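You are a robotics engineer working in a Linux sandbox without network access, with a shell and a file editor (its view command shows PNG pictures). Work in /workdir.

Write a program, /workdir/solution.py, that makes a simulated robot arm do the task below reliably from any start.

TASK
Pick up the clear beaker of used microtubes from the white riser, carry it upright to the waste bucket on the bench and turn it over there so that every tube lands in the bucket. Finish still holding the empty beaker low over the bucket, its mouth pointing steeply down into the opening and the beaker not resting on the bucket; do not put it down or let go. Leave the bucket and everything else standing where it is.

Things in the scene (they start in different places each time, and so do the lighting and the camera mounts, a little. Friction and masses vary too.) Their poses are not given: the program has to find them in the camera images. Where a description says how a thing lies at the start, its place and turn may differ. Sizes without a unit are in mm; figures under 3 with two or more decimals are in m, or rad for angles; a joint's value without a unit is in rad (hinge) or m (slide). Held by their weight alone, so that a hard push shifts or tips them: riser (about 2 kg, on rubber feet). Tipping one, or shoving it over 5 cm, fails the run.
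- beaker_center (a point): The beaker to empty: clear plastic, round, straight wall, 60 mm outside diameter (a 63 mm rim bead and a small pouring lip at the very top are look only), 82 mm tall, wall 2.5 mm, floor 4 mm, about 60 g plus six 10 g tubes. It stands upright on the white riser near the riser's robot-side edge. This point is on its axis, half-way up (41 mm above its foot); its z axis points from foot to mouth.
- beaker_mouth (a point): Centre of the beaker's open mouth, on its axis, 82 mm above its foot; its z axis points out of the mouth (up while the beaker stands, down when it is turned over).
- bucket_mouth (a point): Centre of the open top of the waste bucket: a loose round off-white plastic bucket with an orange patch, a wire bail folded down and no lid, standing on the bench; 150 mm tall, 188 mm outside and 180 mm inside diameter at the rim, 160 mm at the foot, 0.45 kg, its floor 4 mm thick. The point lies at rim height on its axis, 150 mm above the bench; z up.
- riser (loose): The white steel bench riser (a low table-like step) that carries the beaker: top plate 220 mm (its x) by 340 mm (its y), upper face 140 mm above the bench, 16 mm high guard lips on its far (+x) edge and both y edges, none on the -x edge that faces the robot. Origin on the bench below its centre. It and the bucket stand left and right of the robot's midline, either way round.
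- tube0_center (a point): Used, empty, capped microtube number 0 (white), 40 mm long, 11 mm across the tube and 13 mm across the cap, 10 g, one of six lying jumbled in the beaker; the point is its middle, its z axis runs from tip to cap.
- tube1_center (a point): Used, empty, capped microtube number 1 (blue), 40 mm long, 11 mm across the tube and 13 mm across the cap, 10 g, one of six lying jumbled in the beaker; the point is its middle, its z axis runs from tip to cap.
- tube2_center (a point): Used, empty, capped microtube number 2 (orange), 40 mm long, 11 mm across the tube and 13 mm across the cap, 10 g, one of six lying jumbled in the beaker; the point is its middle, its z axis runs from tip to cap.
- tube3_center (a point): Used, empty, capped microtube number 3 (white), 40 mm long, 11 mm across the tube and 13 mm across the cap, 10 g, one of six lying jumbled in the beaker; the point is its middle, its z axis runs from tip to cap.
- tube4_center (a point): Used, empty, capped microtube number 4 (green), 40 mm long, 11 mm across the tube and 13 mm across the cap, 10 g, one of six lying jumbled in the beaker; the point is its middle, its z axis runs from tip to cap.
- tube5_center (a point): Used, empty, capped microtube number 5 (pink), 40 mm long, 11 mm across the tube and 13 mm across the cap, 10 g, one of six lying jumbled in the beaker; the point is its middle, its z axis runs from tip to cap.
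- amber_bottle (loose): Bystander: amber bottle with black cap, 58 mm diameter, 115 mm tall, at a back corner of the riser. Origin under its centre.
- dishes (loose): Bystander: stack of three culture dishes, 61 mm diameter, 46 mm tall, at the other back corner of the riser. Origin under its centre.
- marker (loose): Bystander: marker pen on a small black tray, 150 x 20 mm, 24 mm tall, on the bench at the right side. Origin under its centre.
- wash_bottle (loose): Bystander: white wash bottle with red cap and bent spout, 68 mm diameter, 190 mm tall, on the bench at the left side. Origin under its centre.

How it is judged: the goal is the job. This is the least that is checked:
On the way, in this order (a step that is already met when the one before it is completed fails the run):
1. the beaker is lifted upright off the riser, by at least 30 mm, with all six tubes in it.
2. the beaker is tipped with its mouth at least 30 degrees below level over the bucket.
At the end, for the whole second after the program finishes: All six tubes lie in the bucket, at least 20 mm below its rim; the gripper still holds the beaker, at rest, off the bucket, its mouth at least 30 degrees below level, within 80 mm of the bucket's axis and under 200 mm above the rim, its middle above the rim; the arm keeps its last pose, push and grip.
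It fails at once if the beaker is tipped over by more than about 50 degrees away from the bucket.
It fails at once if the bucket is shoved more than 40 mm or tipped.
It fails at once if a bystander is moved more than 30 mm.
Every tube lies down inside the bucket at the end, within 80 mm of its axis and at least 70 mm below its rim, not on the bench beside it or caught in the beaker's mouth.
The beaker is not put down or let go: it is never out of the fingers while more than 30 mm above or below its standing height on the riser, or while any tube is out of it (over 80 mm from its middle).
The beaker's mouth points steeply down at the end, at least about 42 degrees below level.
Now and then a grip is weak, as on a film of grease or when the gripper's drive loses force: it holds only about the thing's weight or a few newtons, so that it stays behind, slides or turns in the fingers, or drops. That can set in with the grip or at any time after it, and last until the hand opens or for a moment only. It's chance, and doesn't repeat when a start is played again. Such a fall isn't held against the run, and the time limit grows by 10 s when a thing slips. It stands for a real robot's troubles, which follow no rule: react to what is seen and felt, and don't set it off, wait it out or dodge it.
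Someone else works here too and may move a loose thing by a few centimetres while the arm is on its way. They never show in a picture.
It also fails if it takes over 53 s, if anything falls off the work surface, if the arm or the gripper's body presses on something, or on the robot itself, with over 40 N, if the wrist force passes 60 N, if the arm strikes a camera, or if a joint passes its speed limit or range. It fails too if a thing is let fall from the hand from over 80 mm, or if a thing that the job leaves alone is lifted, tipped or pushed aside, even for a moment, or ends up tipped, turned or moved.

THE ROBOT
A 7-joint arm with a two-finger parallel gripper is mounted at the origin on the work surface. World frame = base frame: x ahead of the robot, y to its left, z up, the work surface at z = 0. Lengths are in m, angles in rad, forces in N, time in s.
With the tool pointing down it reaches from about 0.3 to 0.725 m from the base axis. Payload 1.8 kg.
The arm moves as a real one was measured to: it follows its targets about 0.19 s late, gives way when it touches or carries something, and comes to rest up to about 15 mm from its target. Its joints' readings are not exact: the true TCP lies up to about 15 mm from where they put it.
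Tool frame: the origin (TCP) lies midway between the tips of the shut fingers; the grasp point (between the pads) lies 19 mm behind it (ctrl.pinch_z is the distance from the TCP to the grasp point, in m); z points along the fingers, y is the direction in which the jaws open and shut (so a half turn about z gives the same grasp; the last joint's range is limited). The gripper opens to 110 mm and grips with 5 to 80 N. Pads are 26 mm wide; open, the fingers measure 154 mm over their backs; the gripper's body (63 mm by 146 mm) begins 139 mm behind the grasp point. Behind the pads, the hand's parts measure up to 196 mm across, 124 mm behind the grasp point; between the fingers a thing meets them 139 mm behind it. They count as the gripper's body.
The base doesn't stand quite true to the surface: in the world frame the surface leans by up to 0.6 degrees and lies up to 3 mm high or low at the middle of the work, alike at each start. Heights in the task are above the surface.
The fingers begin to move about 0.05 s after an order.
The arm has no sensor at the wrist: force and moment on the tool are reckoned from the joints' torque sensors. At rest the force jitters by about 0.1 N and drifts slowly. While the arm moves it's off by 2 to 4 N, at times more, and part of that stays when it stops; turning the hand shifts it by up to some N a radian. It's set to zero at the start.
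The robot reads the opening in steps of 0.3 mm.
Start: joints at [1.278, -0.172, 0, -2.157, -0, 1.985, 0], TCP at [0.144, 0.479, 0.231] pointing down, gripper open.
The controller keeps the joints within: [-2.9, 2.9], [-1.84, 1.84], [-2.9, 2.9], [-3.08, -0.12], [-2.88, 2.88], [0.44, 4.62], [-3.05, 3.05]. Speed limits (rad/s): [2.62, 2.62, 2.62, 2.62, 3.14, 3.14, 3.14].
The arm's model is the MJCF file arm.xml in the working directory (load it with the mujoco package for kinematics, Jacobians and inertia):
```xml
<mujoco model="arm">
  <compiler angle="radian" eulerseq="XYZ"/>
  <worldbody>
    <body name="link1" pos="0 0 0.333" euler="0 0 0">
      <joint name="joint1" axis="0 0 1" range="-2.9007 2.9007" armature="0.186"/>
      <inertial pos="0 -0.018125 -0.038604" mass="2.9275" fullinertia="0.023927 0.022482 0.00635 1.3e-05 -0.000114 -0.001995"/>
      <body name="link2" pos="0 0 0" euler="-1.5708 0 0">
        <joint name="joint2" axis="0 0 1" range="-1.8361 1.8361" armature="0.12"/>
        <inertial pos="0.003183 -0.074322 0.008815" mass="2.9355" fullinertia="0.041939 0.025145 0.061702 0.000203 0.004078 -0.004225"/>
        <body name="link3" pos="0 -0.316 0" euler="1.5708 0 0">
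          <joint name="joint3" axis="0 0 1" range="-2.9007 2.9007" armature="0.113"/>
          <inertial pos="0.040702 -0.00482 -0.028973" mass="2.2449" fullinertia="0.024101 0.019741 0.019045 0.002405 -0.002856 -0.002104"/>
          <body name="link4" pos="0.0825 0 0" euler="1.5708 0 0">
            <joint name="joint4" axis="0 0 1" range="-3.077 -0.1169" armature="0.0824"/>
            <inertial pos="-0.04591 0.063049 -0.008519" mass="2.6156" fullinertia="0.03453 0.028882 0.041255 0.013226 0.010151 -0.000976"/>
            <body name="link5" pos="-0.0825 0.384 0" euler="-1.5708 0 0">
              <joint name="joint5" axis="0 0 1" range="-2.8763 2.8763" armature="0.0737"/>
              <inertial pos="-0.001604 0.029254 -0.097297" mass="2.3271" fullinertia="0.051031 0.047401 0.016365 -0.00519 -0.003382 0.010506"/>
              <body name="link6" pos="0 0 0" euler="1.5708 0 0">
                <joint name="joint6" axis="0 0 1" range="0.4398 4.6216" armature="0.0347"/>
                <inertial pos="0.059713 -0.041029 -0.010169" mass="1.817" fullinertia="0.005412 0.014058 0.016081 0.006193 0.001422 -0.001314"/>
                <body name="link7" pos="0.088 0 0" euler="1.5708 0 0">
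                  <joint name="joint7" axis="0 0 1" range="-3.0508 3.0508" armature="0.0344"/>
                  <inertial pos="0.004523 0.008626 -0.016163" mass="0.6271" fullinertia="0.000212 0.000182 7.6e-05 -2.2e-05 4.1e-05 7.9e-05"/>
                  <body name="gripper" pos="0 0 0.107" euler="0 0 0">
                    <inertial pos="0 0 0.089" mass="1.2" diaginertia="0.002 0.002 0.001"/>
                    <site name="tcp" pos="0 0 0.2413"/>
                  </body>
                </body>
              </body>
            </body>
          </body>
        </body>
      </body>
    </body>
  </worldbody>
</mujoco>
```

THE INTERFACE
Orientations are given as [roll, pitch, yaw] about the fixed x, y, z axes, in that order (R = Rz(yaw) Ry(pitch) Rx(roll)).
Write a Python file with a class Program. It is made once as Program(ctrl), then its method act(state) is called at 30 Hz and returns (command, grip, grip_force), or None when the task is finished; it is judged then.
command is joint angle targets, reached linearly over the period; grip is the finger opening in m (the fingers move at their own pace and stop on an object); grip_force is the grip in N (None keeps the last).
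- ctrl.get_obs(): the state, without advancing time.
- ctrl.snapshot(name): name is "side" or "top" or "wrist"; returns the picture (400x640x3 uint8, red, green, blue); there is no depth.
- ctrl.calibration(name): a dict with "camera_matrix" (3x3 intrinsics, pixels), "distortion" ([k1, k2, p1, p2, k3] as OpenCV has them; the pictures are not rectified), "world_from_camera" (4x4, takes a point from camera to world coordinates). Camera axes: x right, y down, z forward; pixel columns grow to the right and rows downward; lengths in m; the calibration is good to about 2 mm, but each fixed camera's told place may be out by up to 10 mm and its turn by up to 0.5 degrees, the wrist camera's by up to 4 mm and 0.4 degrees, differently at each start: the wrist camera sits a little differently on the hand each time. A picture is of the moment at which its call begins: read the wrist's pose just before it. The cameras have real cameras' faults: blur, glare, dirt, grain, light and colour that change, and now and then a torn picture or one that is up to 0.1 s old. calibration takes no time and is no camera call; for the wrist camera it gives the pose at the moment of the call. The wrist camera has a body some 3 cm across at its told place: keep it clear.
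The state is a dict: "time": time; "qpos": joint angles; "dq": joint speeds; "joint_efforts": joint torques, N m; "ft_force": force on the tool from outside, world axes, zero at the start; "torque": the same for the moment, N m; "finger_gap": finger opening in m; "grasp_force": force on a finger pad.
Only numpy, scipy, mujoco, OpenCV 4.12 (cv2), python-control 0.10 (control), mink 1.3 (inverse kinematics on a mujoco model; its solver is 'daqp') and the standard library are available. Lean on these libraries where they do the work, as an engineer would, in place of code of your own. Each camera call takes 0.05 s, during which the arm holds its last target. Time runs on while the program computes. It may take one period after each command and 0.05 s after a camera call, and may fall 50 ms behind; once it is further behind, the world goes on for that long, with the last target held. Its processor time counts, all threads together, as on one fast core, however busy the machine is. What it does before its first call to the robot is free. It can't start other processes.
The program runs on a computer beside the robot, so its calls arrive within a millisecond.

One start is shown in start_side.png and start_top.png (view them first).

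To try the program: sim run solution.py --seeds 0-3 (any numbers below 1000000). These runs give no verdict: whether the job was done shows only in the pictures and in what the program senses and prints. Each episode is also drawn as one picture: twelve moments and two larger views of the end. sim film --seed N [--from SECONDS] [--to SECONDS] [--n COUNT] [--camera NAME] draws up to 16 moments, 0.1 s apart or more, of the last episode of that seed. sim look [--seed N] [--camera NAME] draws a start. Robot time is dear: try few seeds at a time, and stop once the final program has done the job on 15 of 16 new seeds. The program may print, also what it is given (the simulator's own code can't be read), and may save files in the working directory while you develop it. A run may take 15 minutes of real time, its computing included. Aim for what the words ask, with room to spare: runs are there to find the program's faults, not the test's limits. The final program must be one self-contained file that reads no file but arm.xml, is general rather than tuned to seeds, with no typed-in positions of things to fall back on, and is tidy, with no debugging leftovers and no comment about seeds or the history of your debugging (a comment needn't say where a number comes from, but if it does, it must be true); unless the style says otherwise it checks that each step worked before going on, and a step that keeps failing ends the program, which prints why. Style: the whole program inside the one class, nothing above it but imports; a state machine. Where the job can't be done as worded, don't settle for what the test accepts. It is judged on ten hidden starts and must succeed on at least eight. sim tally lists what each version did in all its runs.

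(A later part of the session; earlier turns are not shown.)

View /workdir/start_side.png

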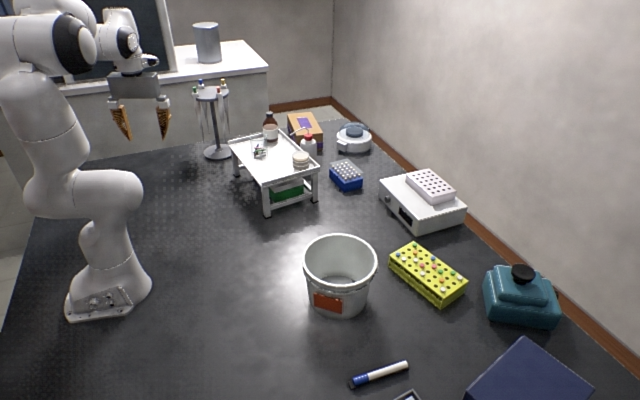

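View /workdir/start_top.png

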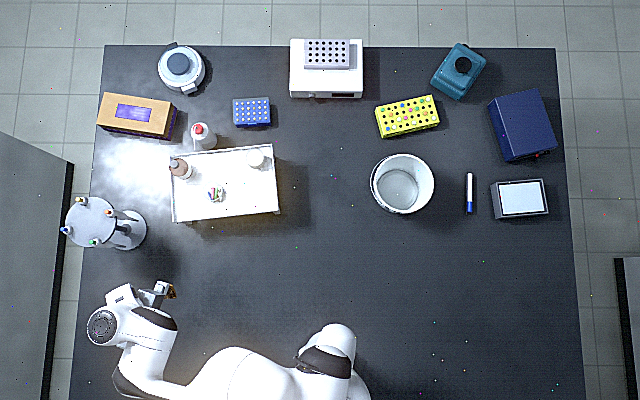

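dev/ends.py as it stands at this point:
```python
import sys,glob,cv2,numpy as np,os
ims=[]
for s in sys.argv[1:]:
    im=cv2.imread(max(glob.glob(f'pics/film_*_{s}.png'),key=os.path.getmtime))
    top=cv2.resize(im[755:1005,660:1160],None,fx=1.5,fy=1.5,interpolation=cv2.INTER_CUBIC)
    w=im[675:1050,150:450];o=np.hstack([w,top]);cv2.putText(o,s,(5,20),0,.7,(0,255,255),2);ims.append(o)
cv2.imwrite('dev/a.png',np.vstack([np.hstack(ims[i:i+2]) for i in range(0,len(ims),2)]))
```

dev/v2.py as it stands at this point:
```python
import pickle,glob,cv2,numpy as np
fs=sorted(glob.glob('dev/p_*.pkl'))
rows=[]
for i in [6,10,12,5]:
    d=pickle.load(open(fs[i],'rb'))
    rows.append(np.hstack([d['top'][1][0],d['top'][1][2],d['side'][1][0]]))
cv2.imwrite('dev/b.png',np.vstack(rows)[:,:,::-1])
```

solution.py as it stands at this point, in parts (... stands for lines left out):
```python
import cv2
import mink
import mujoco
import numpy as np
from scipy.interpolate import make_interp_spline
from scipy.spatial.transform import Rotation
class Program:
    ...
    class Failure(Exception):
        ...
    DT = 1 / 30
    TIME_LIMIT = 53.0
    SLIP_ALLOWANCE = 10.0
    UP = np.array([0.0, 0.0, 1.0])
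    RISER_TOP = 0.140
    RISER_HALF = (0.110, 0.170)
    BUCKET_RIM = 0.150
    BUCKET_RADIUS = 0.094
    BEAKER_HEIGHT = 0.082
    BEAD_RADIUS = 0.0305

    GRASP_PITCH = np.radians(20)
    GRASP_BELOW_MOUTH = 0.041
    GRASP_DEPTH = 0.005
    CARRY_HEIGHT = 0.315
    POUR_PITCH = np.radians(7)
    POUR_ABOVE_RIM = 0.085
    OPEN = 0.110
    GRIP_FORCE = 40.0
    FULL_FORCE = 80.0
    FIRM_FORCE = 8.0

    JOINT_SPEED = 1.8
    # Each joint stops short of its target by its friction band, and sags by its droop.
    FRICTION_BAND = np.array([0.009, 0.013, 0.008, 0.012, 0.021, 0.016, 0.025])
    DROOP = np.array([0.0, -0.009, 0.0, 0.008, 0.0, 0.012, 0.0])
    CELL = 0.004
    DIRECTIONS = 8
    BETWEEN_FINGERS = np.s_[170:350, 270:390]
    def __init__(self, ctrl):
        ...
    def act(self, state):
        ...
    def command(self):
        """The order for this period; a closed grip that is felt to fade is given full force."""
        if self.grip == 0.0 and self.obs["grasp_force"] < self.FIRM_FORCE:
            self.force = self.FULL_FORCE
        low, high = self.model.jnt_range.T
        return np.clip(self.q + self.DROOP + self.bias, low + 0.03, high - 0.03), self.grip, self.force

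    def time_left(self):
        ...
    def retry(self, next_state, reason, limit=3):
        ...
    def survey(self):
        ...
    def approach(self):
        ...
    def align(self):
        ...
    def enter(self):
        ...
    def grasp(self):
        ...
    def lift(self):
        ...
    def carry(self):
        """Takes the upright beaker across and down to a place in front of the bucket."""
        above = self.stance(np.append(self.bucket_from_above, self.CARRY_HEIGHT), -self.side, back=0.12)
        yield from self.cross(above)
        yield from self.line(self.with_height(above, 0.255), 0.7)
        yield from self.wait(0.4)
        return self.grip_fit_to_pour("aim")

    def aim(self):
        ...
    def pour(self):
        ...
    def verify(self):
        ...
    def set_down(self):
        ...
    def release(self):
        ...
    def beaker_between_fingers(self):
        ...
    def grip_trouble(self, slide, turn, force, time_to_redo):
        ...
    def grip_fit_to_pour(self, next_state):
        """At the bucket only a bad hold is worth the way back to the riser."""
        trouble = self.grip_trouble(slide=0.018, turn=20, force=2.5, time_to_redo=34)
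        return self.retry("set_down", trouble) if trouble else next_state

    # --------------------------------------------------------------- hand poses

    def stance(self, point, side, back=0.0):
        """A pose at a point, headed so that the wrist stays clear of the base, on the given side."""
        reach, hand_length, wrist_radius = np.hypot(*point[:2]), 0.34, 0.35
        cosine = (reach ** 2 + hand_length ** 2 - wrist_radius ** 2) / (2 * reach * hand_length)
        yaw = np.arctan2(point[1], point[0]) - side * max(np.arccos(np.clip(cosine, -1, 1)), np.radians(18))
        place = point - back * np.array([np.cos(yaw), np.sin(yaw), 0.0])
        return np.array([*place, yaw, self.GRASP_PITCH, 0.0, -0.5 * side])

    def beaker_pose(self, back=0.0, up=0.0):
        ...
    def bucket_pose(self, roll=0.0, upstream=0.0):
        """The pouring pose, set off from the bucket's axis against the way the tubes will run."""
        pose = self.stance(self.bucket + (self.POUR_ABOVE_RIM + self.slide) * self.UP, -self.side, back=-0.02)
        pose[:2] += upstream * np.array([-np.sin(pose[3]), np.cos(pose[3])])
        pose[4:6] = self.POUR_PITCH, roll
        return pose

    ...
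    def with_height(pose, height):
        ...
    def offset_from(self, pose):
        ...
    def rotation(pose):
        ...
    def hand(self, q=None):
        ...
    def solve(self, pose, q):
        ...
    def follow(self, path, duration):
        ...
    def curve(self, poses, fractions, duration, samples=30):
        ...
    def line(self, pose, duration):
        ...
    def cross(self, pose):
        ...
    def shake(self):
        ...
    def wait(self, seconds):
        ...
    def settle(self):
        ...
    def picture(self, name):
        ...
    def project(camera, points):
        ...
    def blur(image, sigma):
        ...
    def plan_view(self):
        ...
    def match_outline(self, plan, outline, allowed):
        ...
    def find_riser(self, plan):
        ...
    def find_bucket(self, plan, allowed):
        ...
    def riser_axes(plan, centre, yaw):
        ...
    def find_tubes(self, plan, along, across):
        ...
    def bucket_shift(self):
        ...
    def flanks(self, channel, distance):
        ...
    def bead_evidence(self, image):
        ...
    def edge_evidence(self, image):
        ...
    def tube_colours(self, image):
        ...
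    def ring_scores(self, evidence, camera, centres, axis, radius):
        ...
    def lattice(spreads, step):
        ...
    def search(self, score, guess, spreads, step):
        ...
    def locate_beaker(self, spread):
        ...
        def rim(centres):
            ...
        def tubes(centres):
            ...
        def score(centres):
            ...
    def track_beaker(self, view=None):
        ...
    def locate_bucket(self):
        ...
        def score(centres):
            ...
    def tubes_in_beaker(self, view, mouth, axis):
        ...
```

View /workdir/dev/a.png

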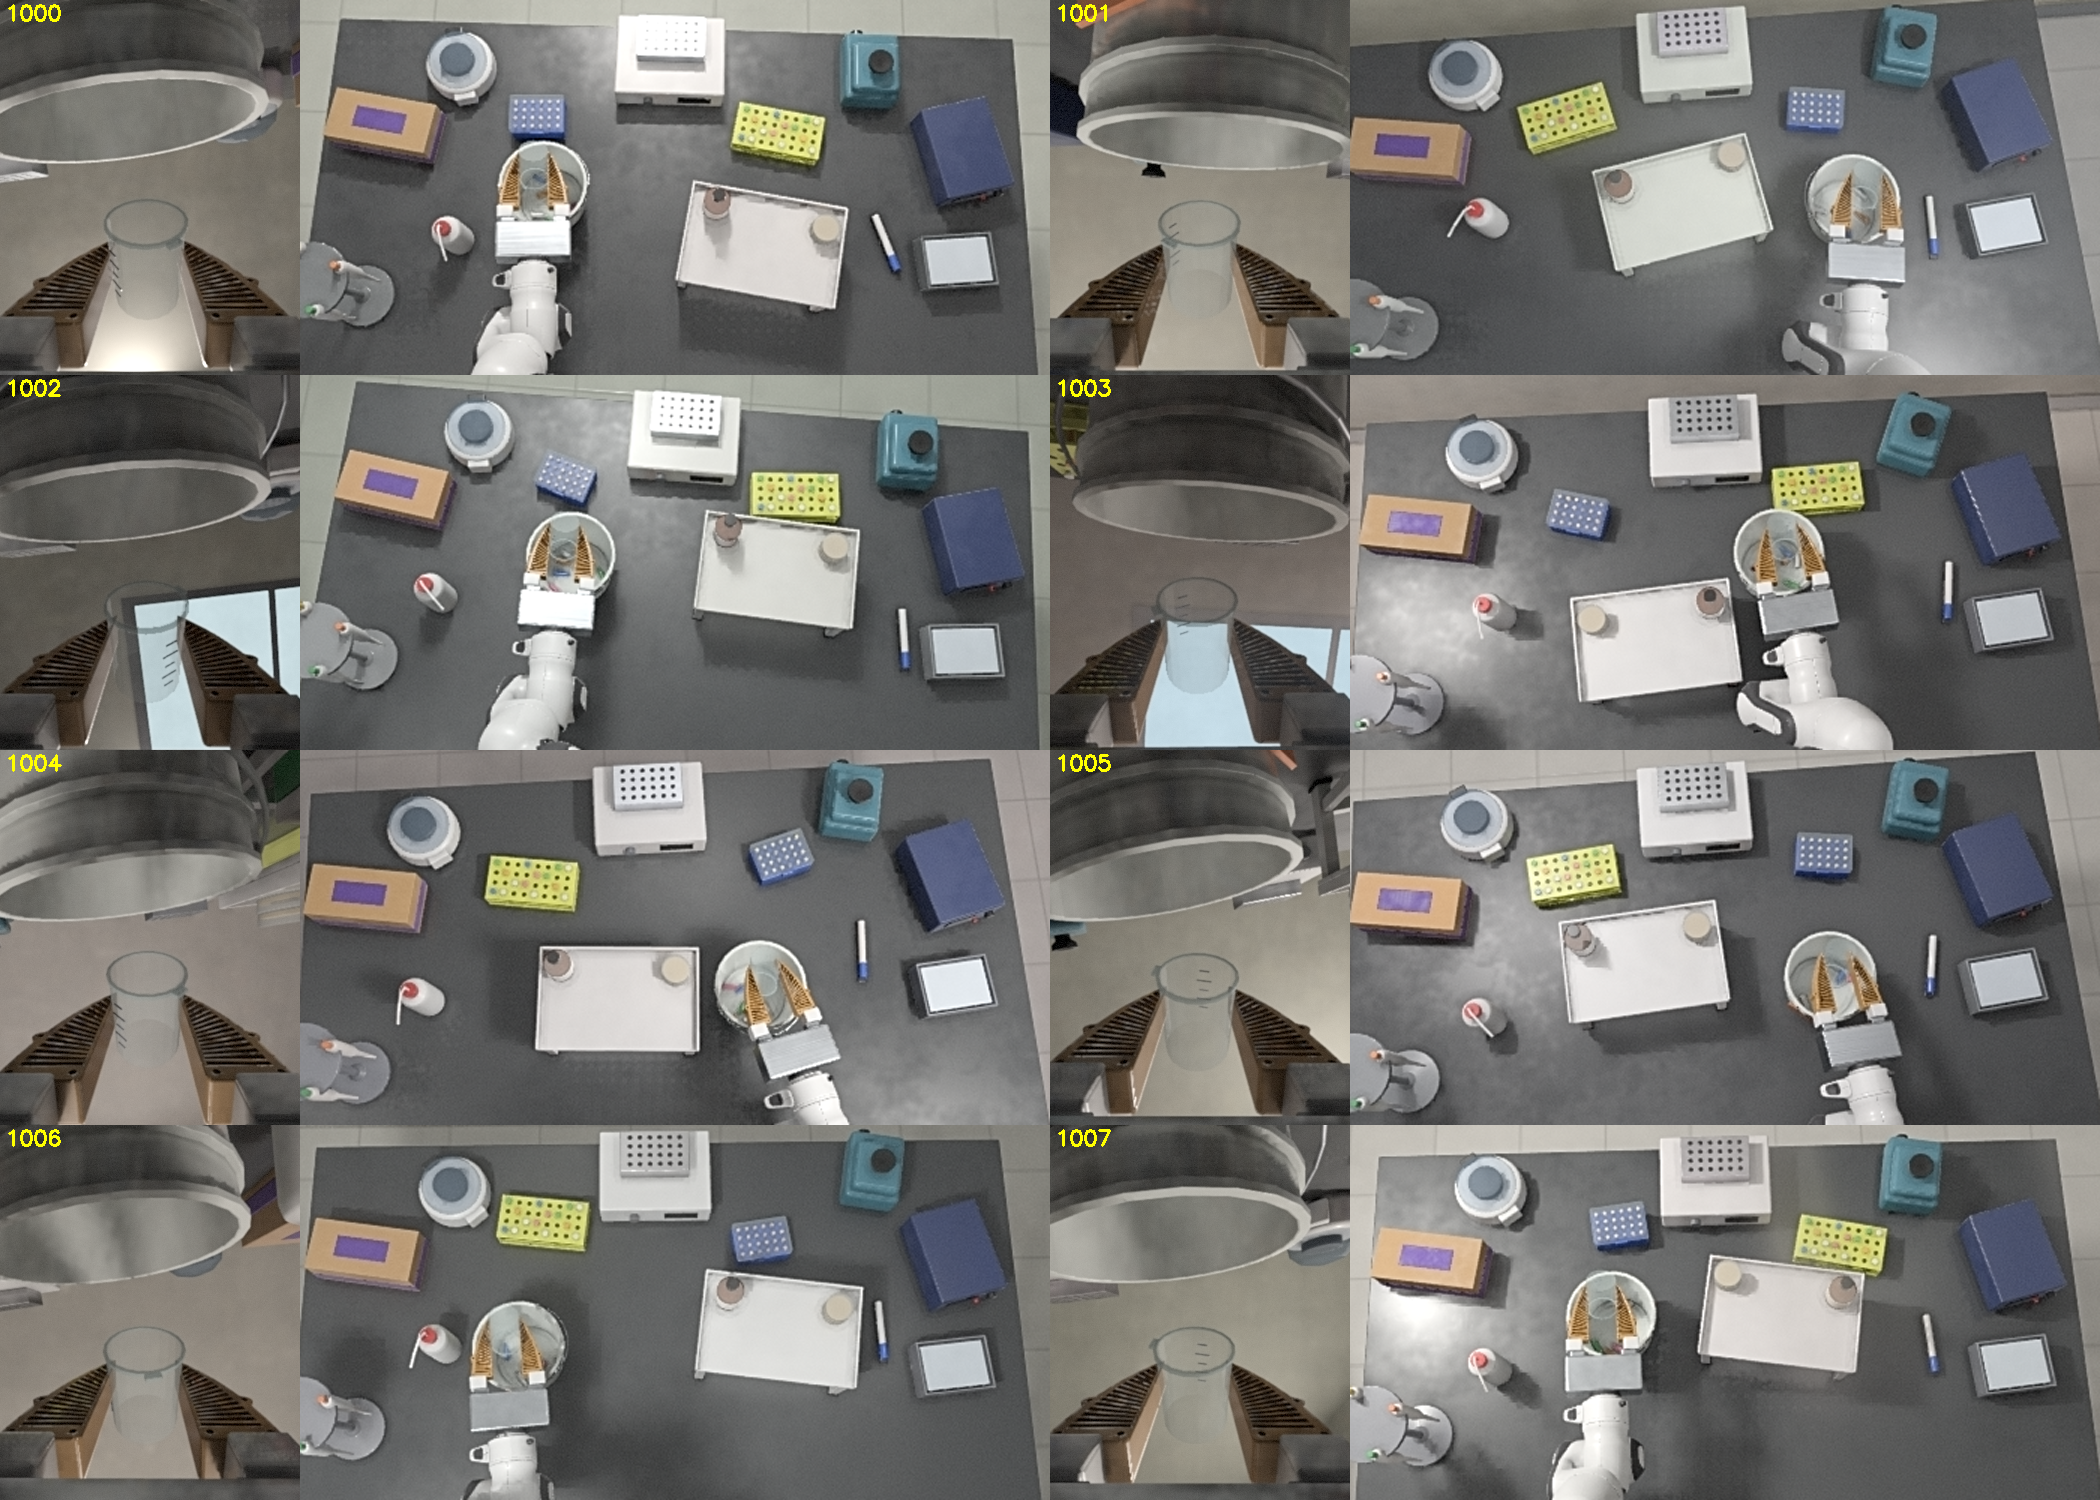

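```bash
cd /workdir; sim film --seed 1003 --from 15 --to 24 --n 4 --camera side; sim film --seed 1003 --from 15 --to 24 --n 4 --camera top; ls -t pics | head -2
cat > dev/clear.py <<'E'
import sys;sys.path.insert(0,'.')
import numpy as np,io,contextlib
from solution import Program
np.set_printoptions(precision=3,suppress=True,linewidth=200)
class C: pinch_z=.0189
class D(Program):
    def survey(s):
        yield
        return 'approach'
    def locate_beaker(s,spread): return True
    def track_beaker(s,v=None): return True
    def picture(s,n): return None
    def bucket_shift(s): return np.zeros(2)
    def locate_bucket(s): s.bucket=np.r_[s.bucket_from_above,.15]
    def tubes_in_beaker(s,*a): return False
def spheres(P,q):
    p,R=P.hand(q);d=P.config.data;w=d.xpos[6];R5=d.xmat[5].reshape(3,3);o=[]
    for y in(-.02,.04,.085): o.append((*(w+y*R5[:,1]),.05,0))
    for z,y in((-.07,.075),(-.14,.055),(-.22,.01)): o.append((*(w+y*R5[:,1]+z*R5[:,2]),.055,0))
    for z in(-.02,.04,.09): o.append((*(d.xpos[7]+z*R[:,2]),.05,1))
    g=max(P.grip,.057)/2
    for sg in(1,-1):
        o.append((*(p-.165*R[:,2]+sg*.045*R[:,1]),.038,2));o.append((*(p-.124*R[:,2]+sg*(g+.023)*R[:,1]),.02,2));o.append((*(p-.06*R[:,2]+sg*(g+.012)*R[:,1]),.015,3))
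    o.append((*(p-.2025*R[:,2]+.083*R[:,0]),.025,4))
    return np.array(o)
def cyl(S,c,r,h): return np.hypot(np.maximum(np.hypot(*(S[:,:2]-c).T)-r,0),np.maximum(S[:,2]-h,0))-S[:,3]
def run(r,yaw,k,loc):
    c,s=np.cos(yaw),np.sin(yaw);M=np.array([[c,-s],[s,c]]);b=r+M@loc
    P=D(C);P.side=np.sign(r[1]-k[1]);P.mouth=np.r_[b,.222];P.bucket_from_above=k;P.riser=(r,yaw)
    q=np.array([1.278,-0.172,0,-2.157,0,1.985,0]);t=0;out=io.StringIO();W={};n=0
    with contextlib.redirect_stdout(out):
        while P.act(dict(time=t,qpos=q,finger_gap=max(P.grip,.057),grasp_force=40)) is not None:
            q=P.q.copy();t+=1/30;n+=1
            if n%5: continue
            S=spheres(P,q);L=(S[:,:2]-r)@M
            ds=dict(riser=np.linalg.norm(np.c_[np.maximum(np.abs(L)-[.11,.17],0),np.maximum(S[:,2]-.156,0)],axis=1)-S[:,3],bucket=cyl(S,k,.097,.15),bench=S[:,2]-S[:,3],
                bottle=np.minimum(*[cyl(S,r+M@[.068,.128*g],.029,.255) for g in(1,-1)]))
            for a,v in ds.items():
                if v.min()<W.get(a,(9,))[0]: W[a]=(round(v.min(),3),P.state,int(S[v.argmin(),4]))
    if 'Done' not in out.getvalue(): print(b,k,out.getvalue())
    return W,t
if __name__=='__main__':
    print('1003',run(np.array([.5,.13]),.14,np.array([.675,-.14]),np.array([-.05,0])))
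    rng=np.random.default_rng(0);A=[]
    while len(A)<250:
        sd=rng.choice([-1,1]);r=np.array([rng.uniform(.47,.72),sd*rng.uniform(.06,.31)]);yaw=rng.uniform(-.27,.27);k=np.array([rng.uniform(.47,.72),-sd*rng.uniform(.08,.35)])
        c,s=np.cos(yaw),np.sin(yaw);L=(k-r)@np.array([[c,-s],[s,c]])
        if np.linalg.norm(np.maximum(np.abs(L)-[.11,.17],0))<.105: continue
        W,t=run(r,yaw,k,np.array([rng.uniform(-.06,-.035),rng.uniform(-.07,.07)]));A.append((W,r,round(yaw,2),k,t))
    for a in A[0][0]:
        for x in sorted(A,key=lambda x:x[0][a][0])[:6]: print(a,x[0][a],*x[1:4])
    print(max(x[4] for x in A))
E
OMP_NUM_THREADS=1 python dev/clear.py
python -c "
import cv2,glob,os,numpy as np
f=sorted(glob.glob('pics/part*'),key=os.path.getmtime)[-2:];print(f);cv2.imwrite('dev/b.png',np.vstack([cv2.imread(x) for x in f]))"
```

View /workdir/dev/b.png

```text
picture: /workdir/pics/part_1_1003.png
picture: /workdir/pics/part_2_1003.png
part_2_1003.png
part_1_1003.png
1003 ({'riser': (np.float64(0.031), 'lift', 3), 'bucket': (np.float64(0.031), 'pour', 2), 'bench': (np.float64(0.136), 'pour', 0), 'bottle': (np.float64(0.045), 'pour', 2)}, 20.633333333333518)
riser (np.float64(0.016), 'pour', 0) [0.476 0.106] -0.14 [ 0.653 -0.222]
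riser (np.float64(0.031), 'lift', 3) [0.537 0.07 ] -0.26 [ 0.673 -0.326]
riser (np.float64(0.031), 'lift', 3) [0.606 0.294] 0.17 [ 0.471 -0.311]
riser (np.float64(0.031), 'lift', 3) [0.686 0.195] -0.11 [ 0.576 -0.088]
riser (np.float64(0.031), 'lift', 3) [ 0.632 -0.214] -0.06 [0.719 0.345]
riser (np.float64(0.031), 'lift', 3) [0.591 0.282] 0.23 [ 0.559 -0.234]
bucket (np.float64(0.031), 'pour', 2) [0.537 0.07 ] -0.26 [ 0.673 -0.326]
bucket (np.float64(0.031), 'pour', 2) [0.606 0.294] 0.17 [ 0.471 -0.311]
bucket (np.float64(0.031), 'pour', 2) [0.686 0.195] -0.11 [ 0.576 -0.088]
bucket (np.float64(0.031), 'pour', 2) [ 0.632 -0.214] -0.06 [0.719 0.345]
bucket (np.float64(0.031), 'pour', 2) [0.591 0.282] 0.23 [ 0.559 -0.234]
bucket (np.float64(0.031), 'pour', 2) [0.568 0.283] -0.15 [ 0.626 -0.103]
bench (np.float64(0.123), 'pour', 0) [ 0.517 -0.228] -0.16 [0.614 0.243]
bench (np.float64(0.123), 'pour', 0) [ 0.528 -0.247] 0.08 [0.651 0.102]
bench (np.float64(0.123), 'pour', 0) [ 0.566 -0.201] 0.26 [0.577 0.308]
bench (np.float64(0.123), 'pour', 0) [ 0.554 -0.161] 0.2 [0.58  0.318]
bench (np.float64(0.123), 'pour', 0) [ 0.548 -0.249] -0.12 [0.662 0.085]
bench (np.float64(0.123), 'pour', 0) [ 0.567 -0.21 ] 0.26 [0.647 0.133]
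bottle (np.float64(0.031), 'pour', 2) [ 0.506 -0.119] 0.19 [0.661 0.169]
bottle (np.float64(0.038), 'pour', 2) [0.518 0.077] 0.15 [ 0.675 -0.188]
bottle (np.float64(0.046), 'pour', 2) [0.532 0.142] -0.24 [ 0.658 -0.155]
bottle (np.float64(0.049), 'approach', 3) [ 0.48  -0.107] -0.22 [0.553 0.265]
bottle (np.float64(0.056), 'pour', 3) [0.639 0.151] -0.09 [ 0.706 -0.134]
bottle (np.float64(0.057), 'approach', 3) [0.507 0.082] 0.13 [ 0.685 -0.32 ]
22.366666666666937
['pics/part_1_1003.png', 'pics/part_2_1003.png']
```

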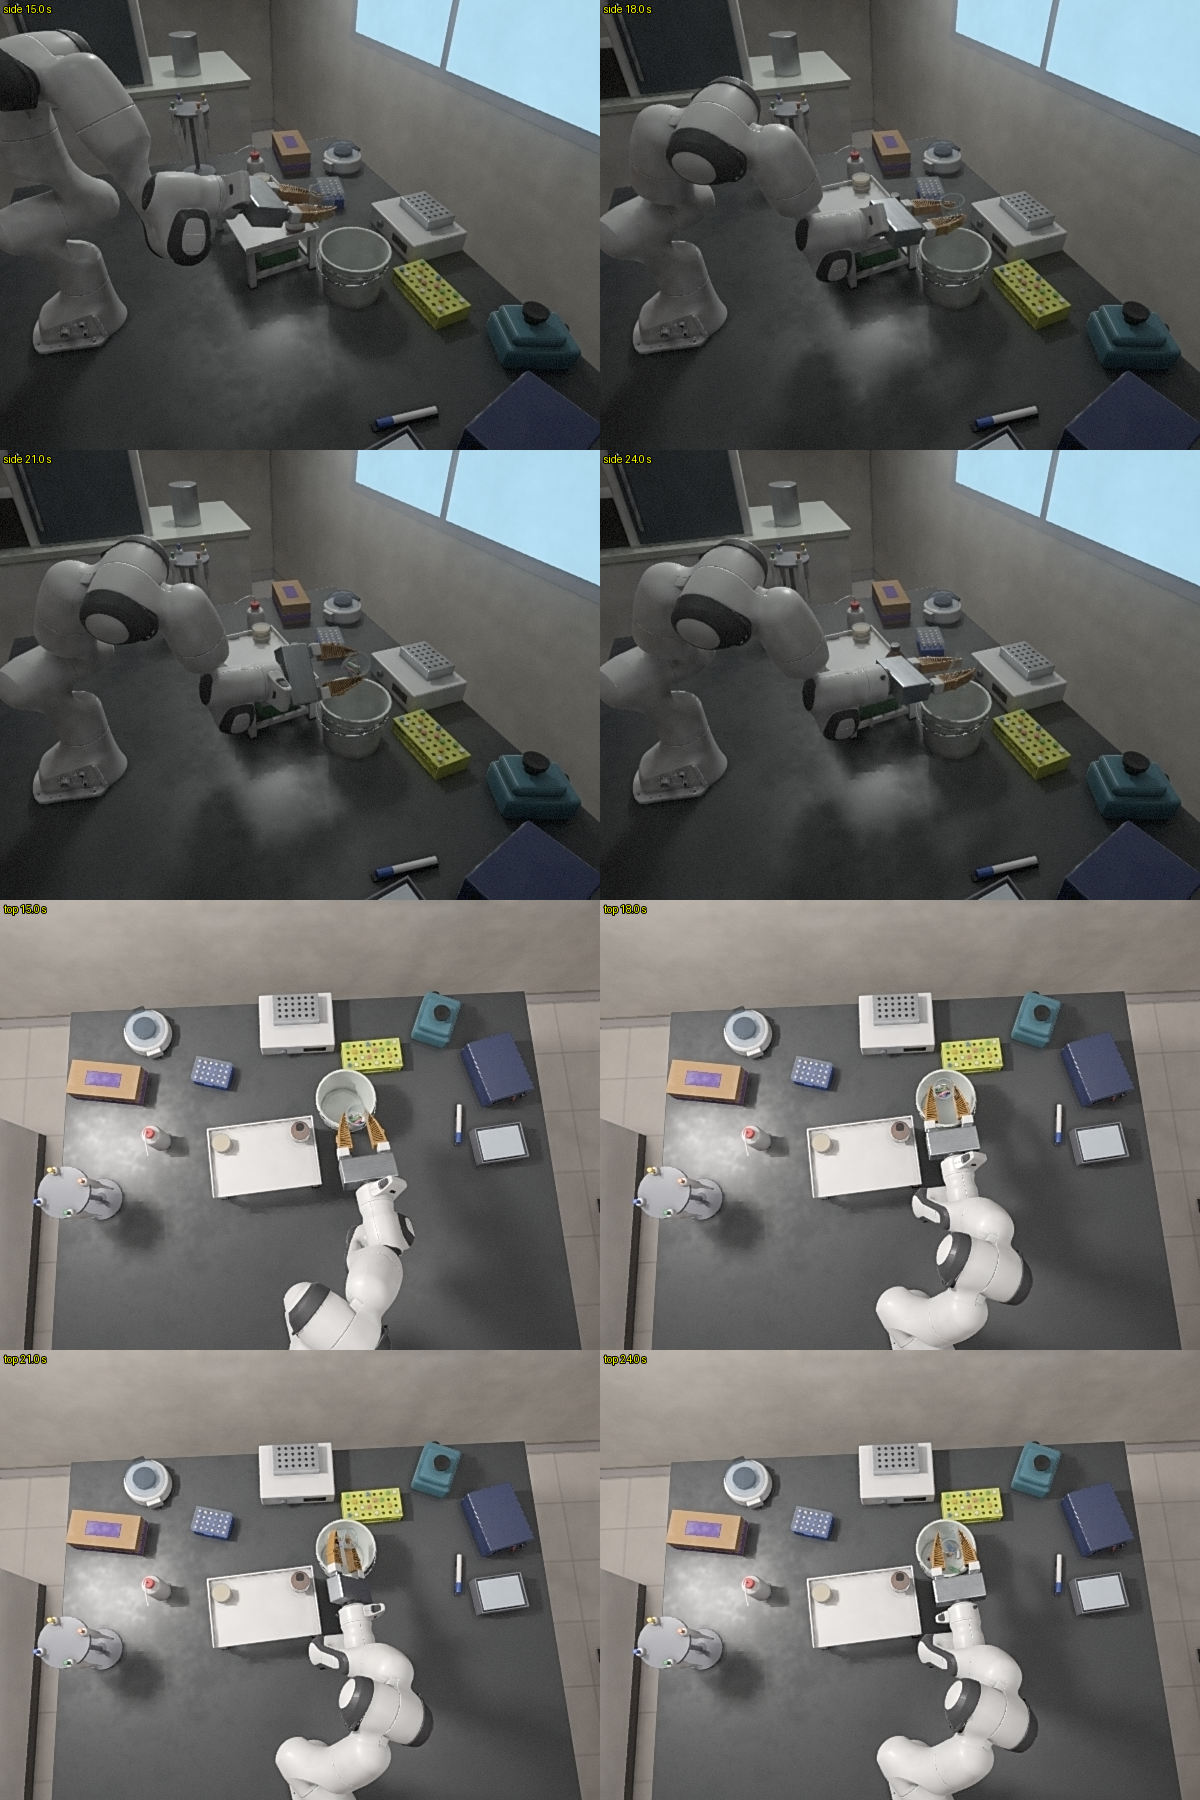

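```bash
cd /workdir; python - <<'E'
s=open('solution.py').read()
def rep(a,b):
    global s
    assert s.count(a)==1,a
    s=s.replace(a,b)
rep('''    def stance(self, point, side, back=0.0):
        """A pose at a point, headed so that the wrist stays clear of the base, on the given side."""
''','''    def stance(self, point, side, back=0.0, outboard=0.0):
        """A pose at a point, or a way back from it, with the wrist swung out to the given side.

        The heading keeps the wrist clear of the base and at least `outboard` from the midline.
        """
''')
rep('''        place = point - back''','''        yaw = side * min(side * yaw, np.arcsin(np.clip((side * point[1] - outboard) / hand_length, -1, 1)))
        place = point - back''')
rep("-self.side, back=0.12)","-self.side,\n                            back=0.12, outboard=self.CLEAR_OF_RISER)")
rep("        pose = self.stance(self.bucket + (self.POUR_ABOVE_RIM + self.slide) * self.UP, -self.side, back=-0.02)",
"        point = self.bucket + (self.POUR_ABOVE_RIM + self.slide) * self.UP\n        pose = self.stance(point, -self.side, back=-0.02, outboard=self.CLEAR_OF_RISER)")
rep("    OPEN = 0.110\n","    CLEAR_OF_RISER = 0.29\n    OPEN = 0.110\n")
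rep('''        if self.grip == 0.0 and self.obs["grasp_force"] < self.FIRM_FORCE:
''','''        if self.grip == 0.0 and self.force < self.FULL_FORCE and self.obs["grasp_force"] < self.FIRM_FORCE:
            print(f"{self.obs['time']:.1f} s, {self.state}: the grip is fading; squeezing harder")
''')
open('solution.py','w').write(s)
E
export OMP_NUM_THREADS=1; (python dev/dry.py > dev/o1 &  python dev/clear.py | awk '{c[$1]++} c[$1]<=3' > dev/o2; wait); cat dev/o1 dev/o2
```

```text
{'step': np.float64(1.8017338638987168), 'marg': np.float64(0.0600000000000005), 'wz': np.float64(0.187804025802293), 'wr': np.float64(0.2482020878697037), 'tilt': np.float64(0.0027056084158084575), 'acc': 0, 'stand': np.float64(0.12942240985059014), 'where': ((0.37, 0.05), (0.45, 0.08), 1, 'approach', array([0.27, 0.57, 0.41]), array([0.2 , 0.31, 0.62]))} {0: (20.166666666666828, 23.300000000000317), 1: (42.633333333333475, 50.86666666666634)}
1003 ({'riser': (np.float64(0.031), 'lift', 3), 'bucket': (np.float64(0.031), 'pour', 2), 'bench': (np.float64(0.113), 'pour', 0), 'bottle': (np.float64(0.066), 'carry', 3)}, 22.000000000000252)
riser (np.float64(0.031), 'lift', 3) [0.537 0.07 ] -0.26 [ 0.673 -0.326]
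riser (np.float64(0.031), 'lift', 3) [0.606 0.294] 0.17 [ 0.471 -0.311]
riser (np.float64(0.031), 'lift', 3) [0.686 0.195] -0.11 [ 0.576 -0.088]
bucket (np.float64(0.031), 'pour', 2) [0.537 0.07 ] -0.26 [ 0.673 -0.326]
bucket (np.float64(0.031), 'pour', 2) [0.606 0.294] 0.17 [ 0.471 -0.311]
bucket (np.float64(0.031), 'pour', 2) [0.686 0.195] -0.11 [ 0.576 -0.088]
bench (np.float64(0.107), 'pour', 0) [0.554 0.295] 0.06 [ 0.687 -0.107]
bench (np.float64(0.109), 'pour', 0) [0.639 0.151] -0.09 [ 0.706 -0.134]
bench (np.float64(0.109), 'pour', 0) [0.587 0.246] -0.02 [ 0.628 -0.082]
bottle (np.float64(0.049), 'approach', 3) [ 0.48  -0.107] -0.22 [0.553 0.265]
bottle (np.float64(0.057), 'approach', 3) [0.507 0.082] 0.13 [ 0.685 -0.32 ]
bottle (np.float64(0.061), 'approach', 3) [ 0.488 -0.14 ] -0.07 [0.695 0.255]
22.466666666666942
```

```bash
cd /workdir; sed -i 's/time_to_redo=34/time_to_redo=36/' solution.py; sim run solution.py --seeds 2000-2007 | grep -v drawn; python dev/ends.py $(seq 2000 2007)
```

View /workdir/dev/a.png

```text
seed 2000: ran (26.47 s, 0.52 s of it while the program computed)
  peaks (forces smoothed over 0.04 s; joint_speed as a share of its limit): {'wrist_N': 2.7, 'joint_speed': 0.67}
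  printed:
    Done: beaker empty, mouth 62 degrees below level, 50 mm above the rim and 11 mm off the bucket's axis.
seed 2001: ran (29.49 s, 0.62 s of it while the program computed)
  peaks (forces smoothed over 0.04 s; joint_speed as a share of its limit): {'wrist_N': 2.92, 'joint_speed': 0.68}
  printed:
    Done: beaker empty, mouth 63 degrees below level, 56 mm above the rim and 5 mm off the bucket's axis.
seed 2002: ran (25.42 s, 0.51 s of it while the program computed)
  peaks (forces smoothed over 0.04 s; joint_speed as a share of its limit): {'wrist_N': 2.83, 'joint_speed': 0.68}
  printed:
    Done: beaker empty, mouth 62 degrees below level, 54 mm above the rim and 11 mm off the bucket's axis.
seed 2003: ran (26.07 s, 0.55 s of it while the program computed)
  peaks (forces smoothed over 0.04 s; joint_speed as a share of its limit): {'wrist_N': 2.87, 'joint_speed': 0.68}
  printed:
    Done: beaker empty, mouth 62 degrees below level, 54 mm above the rim and 9 mm off the bucket's axis.
seed 2004: ran (26.73 s, 0.52 s of it while the program computed)
  peaks (forces smoothed over 0.04 s; joint_speed as a share of its limit): {'wrist_N': 2.87, 'joint_speed': 0.69}
  printed:
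    Done: beaker empty, mouth 61 degrees below level, 49 mm above the rim and 9 mm off the bucket's axis.
seed 2005: ran (27.11 s, 0.49 s of it while the program computed)
  peaks (forces smoothed over 0.04 s; joint_speed as a share of its limit): {'wrist_N': 3.4, 'joint_speed': 0.54}
  printed:
    Done: beaker empty, mouth 64 degrees below level, 55 mm above the rim and 10 mm off the bucket's axis.
seed 2006: ran (26.12 s, 0.47 s of it while the program computed)
  peaks (forces smoothed over 0.04 s; joint_speed as a share of its limit): {'wrist_N': 3.34, 'joint_speed': 0.63}
  printed:
    Done: beaker empty, mouth 63 degrees below level, 55 mm above the rim and 6 mm off the bucket's axis.
seed 2007: ran (26.66 s, 0.51 s of it while the program computed)
  peaks (forces smoothed over 0.04 s; joint_speed as a share of its limit): {'wrist_N': 2.97, 'joint_speed': 0.66}
  printed:
    Done: beaker empty, mouth 63 degrees below level, 55 mm above the rim and 3 mm off the bucket's axis.
8 run
```

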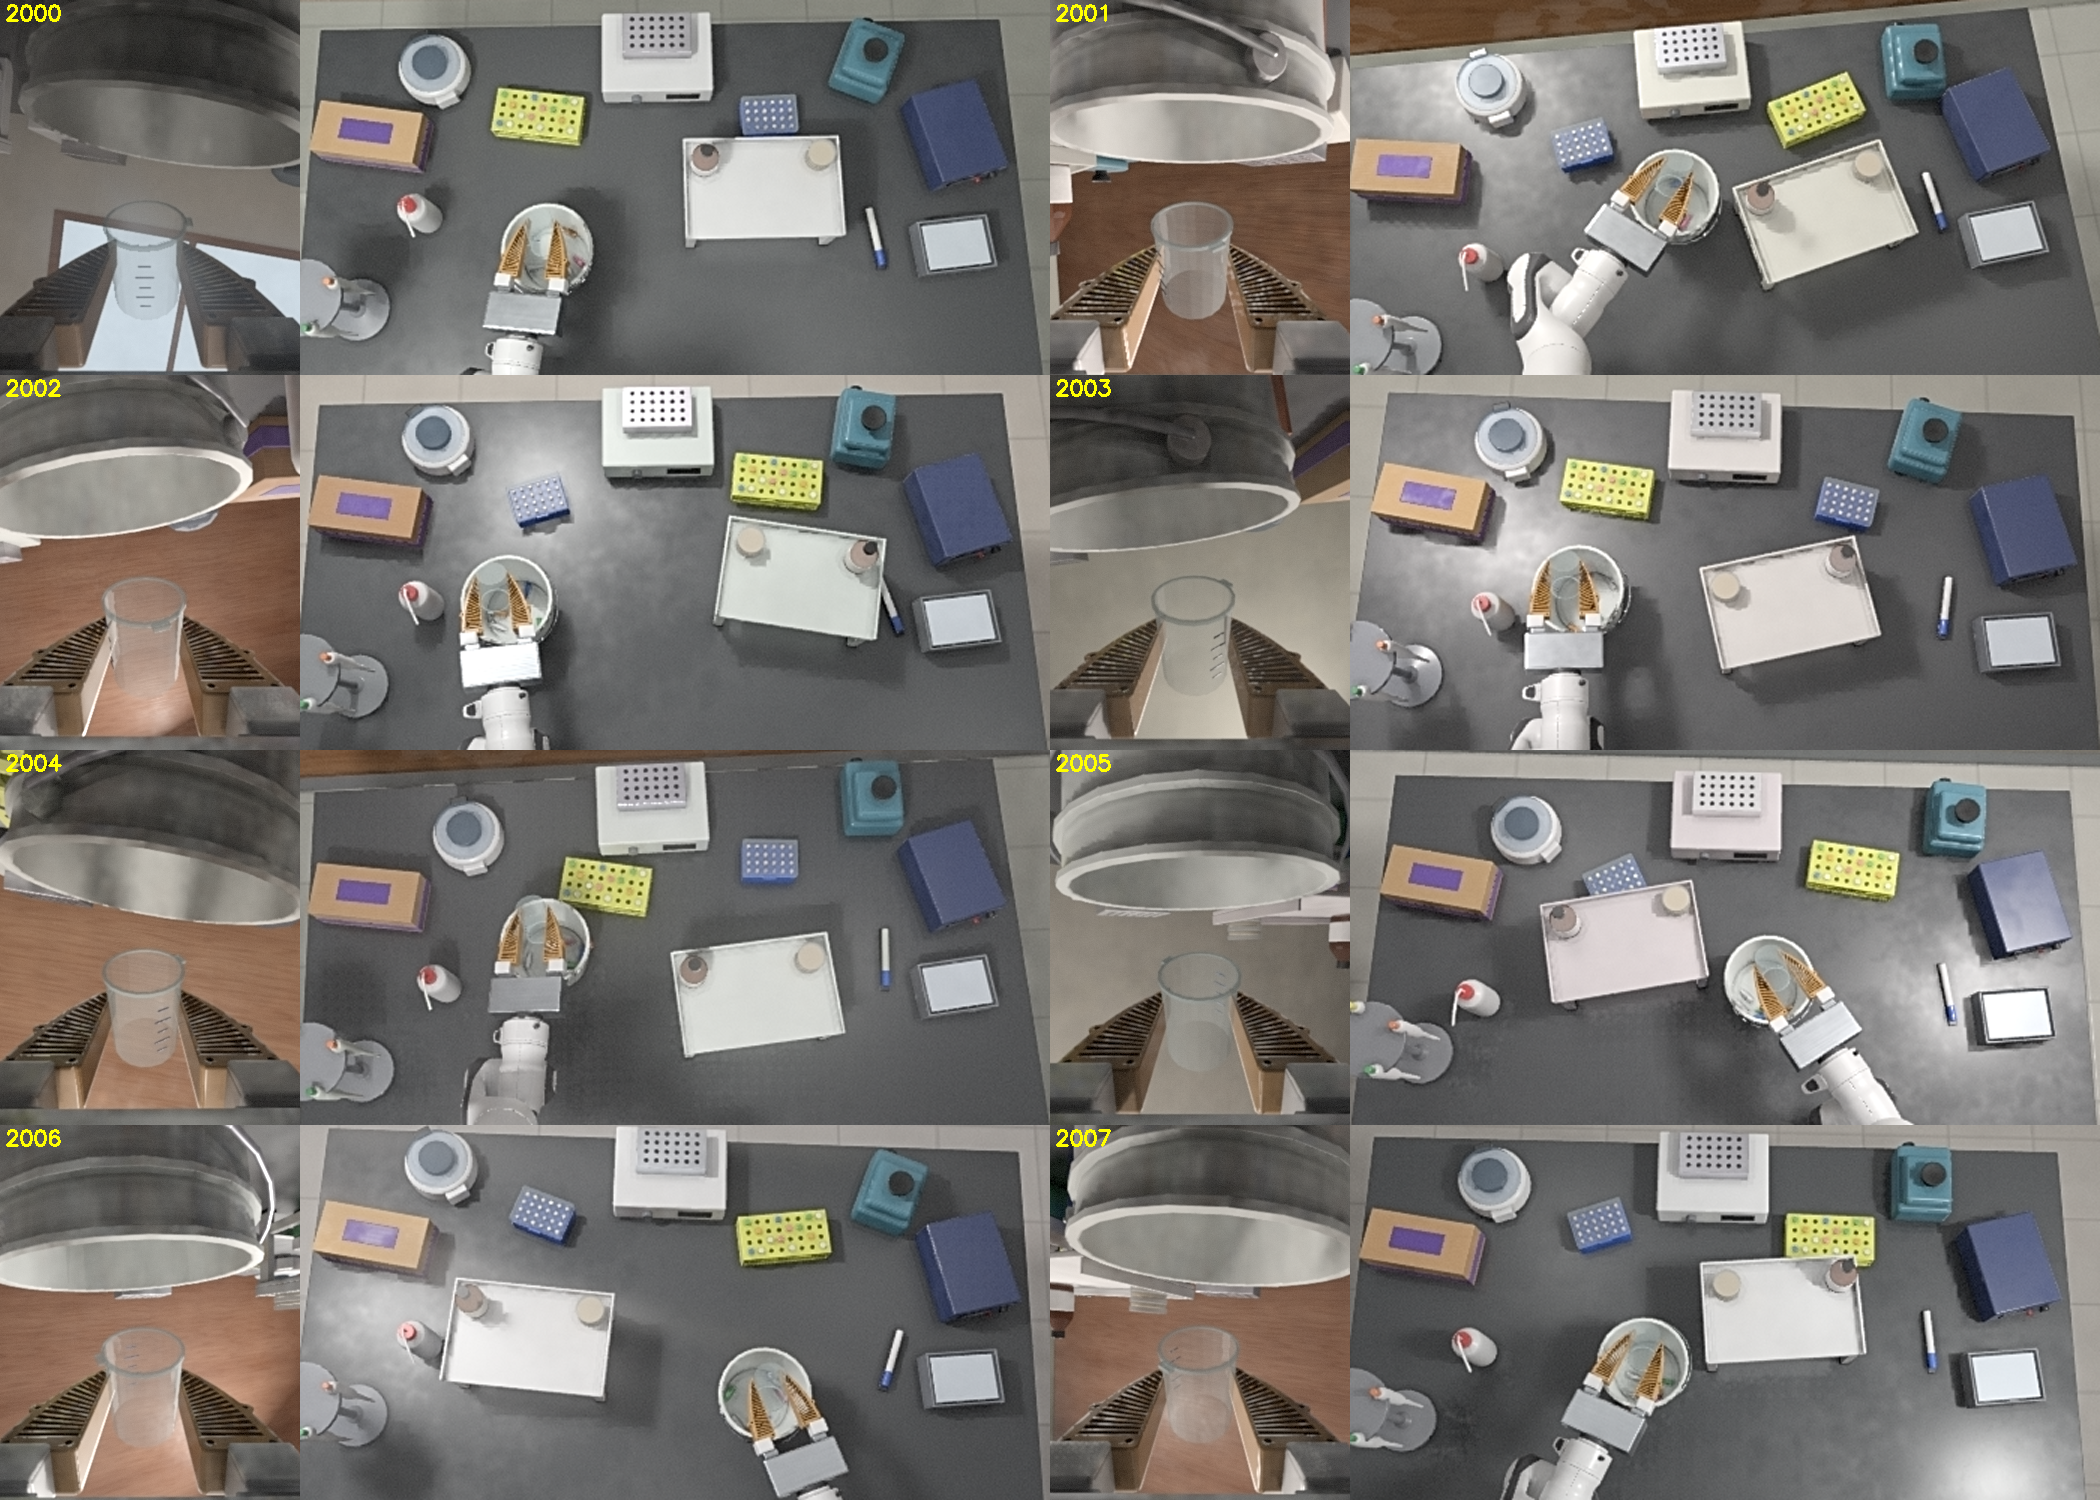

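```bash
cd /workdir; python - <<'E'
import pickle,glob,cv2,numpy as np
from solution import Program as P
o=[]
for f in sorted(glob.glob('dev/p_*.pkl')):
    d=pickle.load(open(f,'rb'));im=np.median(d['top'][1],0).astype('f4')
    X,Y=np.meshgrid(np.arange(.42,.68,.002),np.arange(.4,.6,.002),indexing='ij')
    p=cv2.remap(im,P.project(d['top'][0],np.dstack([X,Y,X*0+.17])),None,1);r=cv2.GaussianBlur(p[...,0]-p[...,1]-abs(p[...,1]-p[...,2]),(0,0),4);i=r.argmax();o.append((X.flat[i].round(2),Y.flat[i].round(2)))
print(np.array(o).T)
t=open('dev/clear.py').read()
t=t.replace("bench=S[:,2]-S[:,3],","wash=np.min([cyl(S,np.array([x,max(.47,k[1]+.15,r[1]+.22)]),.034,.19) for x in(.48,.52,.56,.6)],axis=0),")
t=t.replace("if __name__=='__main__':","if __name__=='__main__':\n    D.CLEAR_OF_RISER=eval(sys.argv[1])").replace("print('1003',run(np.array([.5,.13]),.14,np.array([.675,-.14]),np.array([-.05,0])))","""for r,y,k in(((.5,.13),.14,(.675,-.14)),((.6,-.2),.26,(.65,.09)),((.48,-.14),.14,(.7,.1)),((.48,-.08),.14,(.7,.18)),((.48,.08),-.14,(.7,-.18))): print('case',k,run(np.array(r),y,np.array(k),np.array([-.05,0]))[0])""").replace("len(A)<250","len(A)<200")
t=t.replace("return np.array(o)\n","return np.array(o)\n").replace("(round(v.min(),3)","(round(float(v.min()),3)")
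open('dev/clear.py','w').write(t)
s=open('solution.py').read()
s=s.replace("    CLEAR_OF_RISER = 0.29\n","    # The wrist's distance from the midline at the bucket, by side; its housing bulges to the left.\n    CLEAR_OF_RISER = {1: 0.21, -1: 0.29}\n").replace("outboard=self.CLEAR_OF_RISER)","outboard=self.CLEAR_OF_RISER[-self.side])")
open('solution.py','w').write(s)
E
export OMP_NUM_THREADS=1; i=0; for v in "{1:.29,-1:.29}" "{1:.23,-1:.29}" "{1:.19,-1:.29}"; do i=$((i+1)); python dev/clear.py "$v" | awk '{c[$1]++} $1=="case"||(c[$1]<=3&&$1!="bucket")' > dev/o$i & done; wait; tail -n 30 dev/o[123]
```

```text
[[0.61 0.55 0.59 0.59 0.59 0.56 0.56 0.53 0.57 0.57 0.57 0.56 0.58 0.59
  0.58 0.59 0.56 0.56 0.56 0.56]
 [0.52 0.48 0.54 0.52 0.52 0.5  0.53 0.48 0.56 0.52 0.48 0.54 0.53 0.48
  0.49 0.51 0.51 0.49 0.52 0.53]]
==> dev/o1 <==
case (0.675, -0.14) {'riser': (0.031, 'lift', 3), 'bucket': (0.031, 'pour', 2), 'wash': (0.174, 'approach', 3), 'bottle': (0.066, 'carry', 3)}
case (0.65, 0.09) {'riser': (0.031, 'grasp', 3), 'bucket': (0.031, 'pour', 2), 'wash': (0.017, 'pour', 0), 'bottle': (0.077, 'carry', 3)}
case (0.7, 0.1) {'riser': (0.031, 'grasp', 3), 'bucket': (0.031, 'pour', 2), 'wash': (0.022, 'pour', 0), 'bottle': (0.066, 'carry', 3)}
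case (0.7, 0.18) {'riser': (0.031, 'grasp', 3), 'bucket': (0.031, 'pour', 2), 'wash': (-0.004, 'pour', 0), 'bottle': (0.062, 'pour', 2)}
case (0.7, -0.18) {'riser': (0.031, 'lift', 3), 'bucket': (0.031, 'pour', 2), 'wash': (0.169, 'enter', 0), 'bottle': (0.062, 'pour', 2)}
riser (0.031, 'lift', 3) [0.537 0.07 ] -0.26 [ 0.673 -0.326]
riser (0.031, 'lift', 3) [0.606 0.294] 0.17 [ 0.471 -0.311]
riser (0.031, 'lift', 3) [0.686 0.195] -0.11 [ 0.576 -0.088]
wash (-0.004, 'pour', 0) [ 0.681 -0.166] 0.26 [0.713 0.216]
wash (-0.002, 'pour', 0) [ 0.693 -0.175] 0.14 [0.697 0.186]
wash (-0.0, 'pour', 0) [ 0.528 -0.223] -0.13 [0.686 0.153]
bottle (0.049, 'approach', 3) [ 0.48  -0.107] -0.22 [0.553 0.265]
bottle (0.057, 'approach', 3) [0.507 0.082] 0.13 [ 0.685 -0.32 ]
bottle (0.061, 'approach', 3) [ 0.488 -0.14 ] -0.07 [0.695 0.255]
22.466666666666942

==> dev/o2 <==
case (0.675, -0.14) {'riser': (0.031, 'lift', 3), 'bucket': (0.031, 'pour', 2), 'wash': (0.174, 'approach', 3), 'bottle': (0.066, 'carry', 3)}
case (0.65, 0.09) {'riser': (0.031, 'grasp', 3), 'bucket': (0.031, 'pour', 2), 'wash': (0.07, 'pour', 0), 'bottle': (0.077, 'carry', 3)}
case (0.7, 0.1) {'riser': (0.031, 'grasp', 3), 'bucket': (0.031, 'pour', 2), 'wash': (0.052, 'pour', 0), 'bottle': (0.052, 'pour', 2)}
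case (0.7, 0.18) {'riser': (0.031, 'grasp', 3), 'bucket': (0.031, 'pour', 2), 'wash': (0.098, 'pour', 0), 'bottle': (0.015, 'pour', 2)}
case (0.7, -0.18) {'riser': (0.031, 'lift', 3), 'bucket': (0.031, 'pour', 2), 'wash': (0.169, 'enter', 0), 'bottle': (0.062, 'pour', 2)}
riser (0.031, 'lift', 3) [0.537 0.07 ] -0.26 [ 0.673 -0.326]
riser (0.031, 'lift', 3) [0.606 0.294] 0.17 [ 0.471 -0.311]
riser (0.031, 'lift', 3) [0.686 0.195] -0.11 [ 0.576 -0.088]
wash (0.042, 'enter', 3) [0.683 0.282] -0.23 [ 0.472 -0.159]
wash (0.045, 'enter', 3) [0.645 0.287] -0.26 [ 0.621 -0.106]
wash (0.049, 'enter', 3) [0.583 0.273] 0.08 [ 0.539 -0.284]
bottle (0.047, 'pour', 2) [ 0.506 -0.119] 0.19 [0.661 0.169]
bottle (0.049, 'approach', 3) [ 0.48  -0.107] -0.22 [0.553 0.265]
bottle (0.057, 'approach', 3) [0.507 0.082] 0.13 [ 0.685 -0.32 ]
22.366666666666937

==> dev/o3 <==
case (0.675, -0.14) {'riser': (0.031, 'lift', 3), 'bucket': (0.031, 'pour', 2), 'wash': (0.174, 'approach', 3), 'bottle': (0.066, 'carry', 3)}
case (0.65, 0.09) {'riser': (0.031, 'grasp', 3), 'bucket': (0.031, 'pour', 2), 'wash': (0.155, 'pour', 0), 'bottle': (0.064, 'pour', 3)}
case (0.7, 0.1) {'riser': (0.031, 'grasp', 3), 'bucket': (0.031, 'pour', 2), 'wash': (0.134, 'pour', 0), 'bottle': (0.013, 'pour', 2)}
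case (0.7, 0.18) {'riser': (0.022, 'pour', 0), 'bucket': (0.031, 'pour', 2), 'wash': (0.134, 'pour', 0), 'bottle': (0.004, 'aim', 2)}
case (0.7, -0.18) {'riser': (0.031, 'lift', 3), 'bucket': (0.031, 'pour', 2), 'wash': (0.169, 'enter', 0), 'bottle': (0.062, 'pour', 2)}
riser (0.031, 'lift', 3) [0.537 0.07 ] -0.26 [ 0.673 -0.326]
riser (0.031, 'lift', 3) [0.606 0.294] 0.17 [ 0.471 -0.311]
riser (0.031, 'lift', 3) [0.686 0.195] -0.11 [ 0.576 -0.088]
wash (0.042, 'enter', 3) [0.683 0.282] -0.23 [ 0.472 -0.159]
wash (0.045, 'enter', 3) [0.645 0.287] -0.26 [ 0.621 -0.106]
wash (0.049, 'enter', 3) [0.583 0.273] 0.08 [ 0.539 -0.284]
bottle (0.031, 'pour', 2) [ 0.506 -0.119] 0.19 [0.661 0.169]
bottle (0.049, 'approach', 3) [ 0.48  -0.107] -0.22 [0.553 0.265]
bottle (0.057, 'approach', 3) [0.507 0.082] 0.13 [ 0.685 -0.32 ]
22.366666666666937
```

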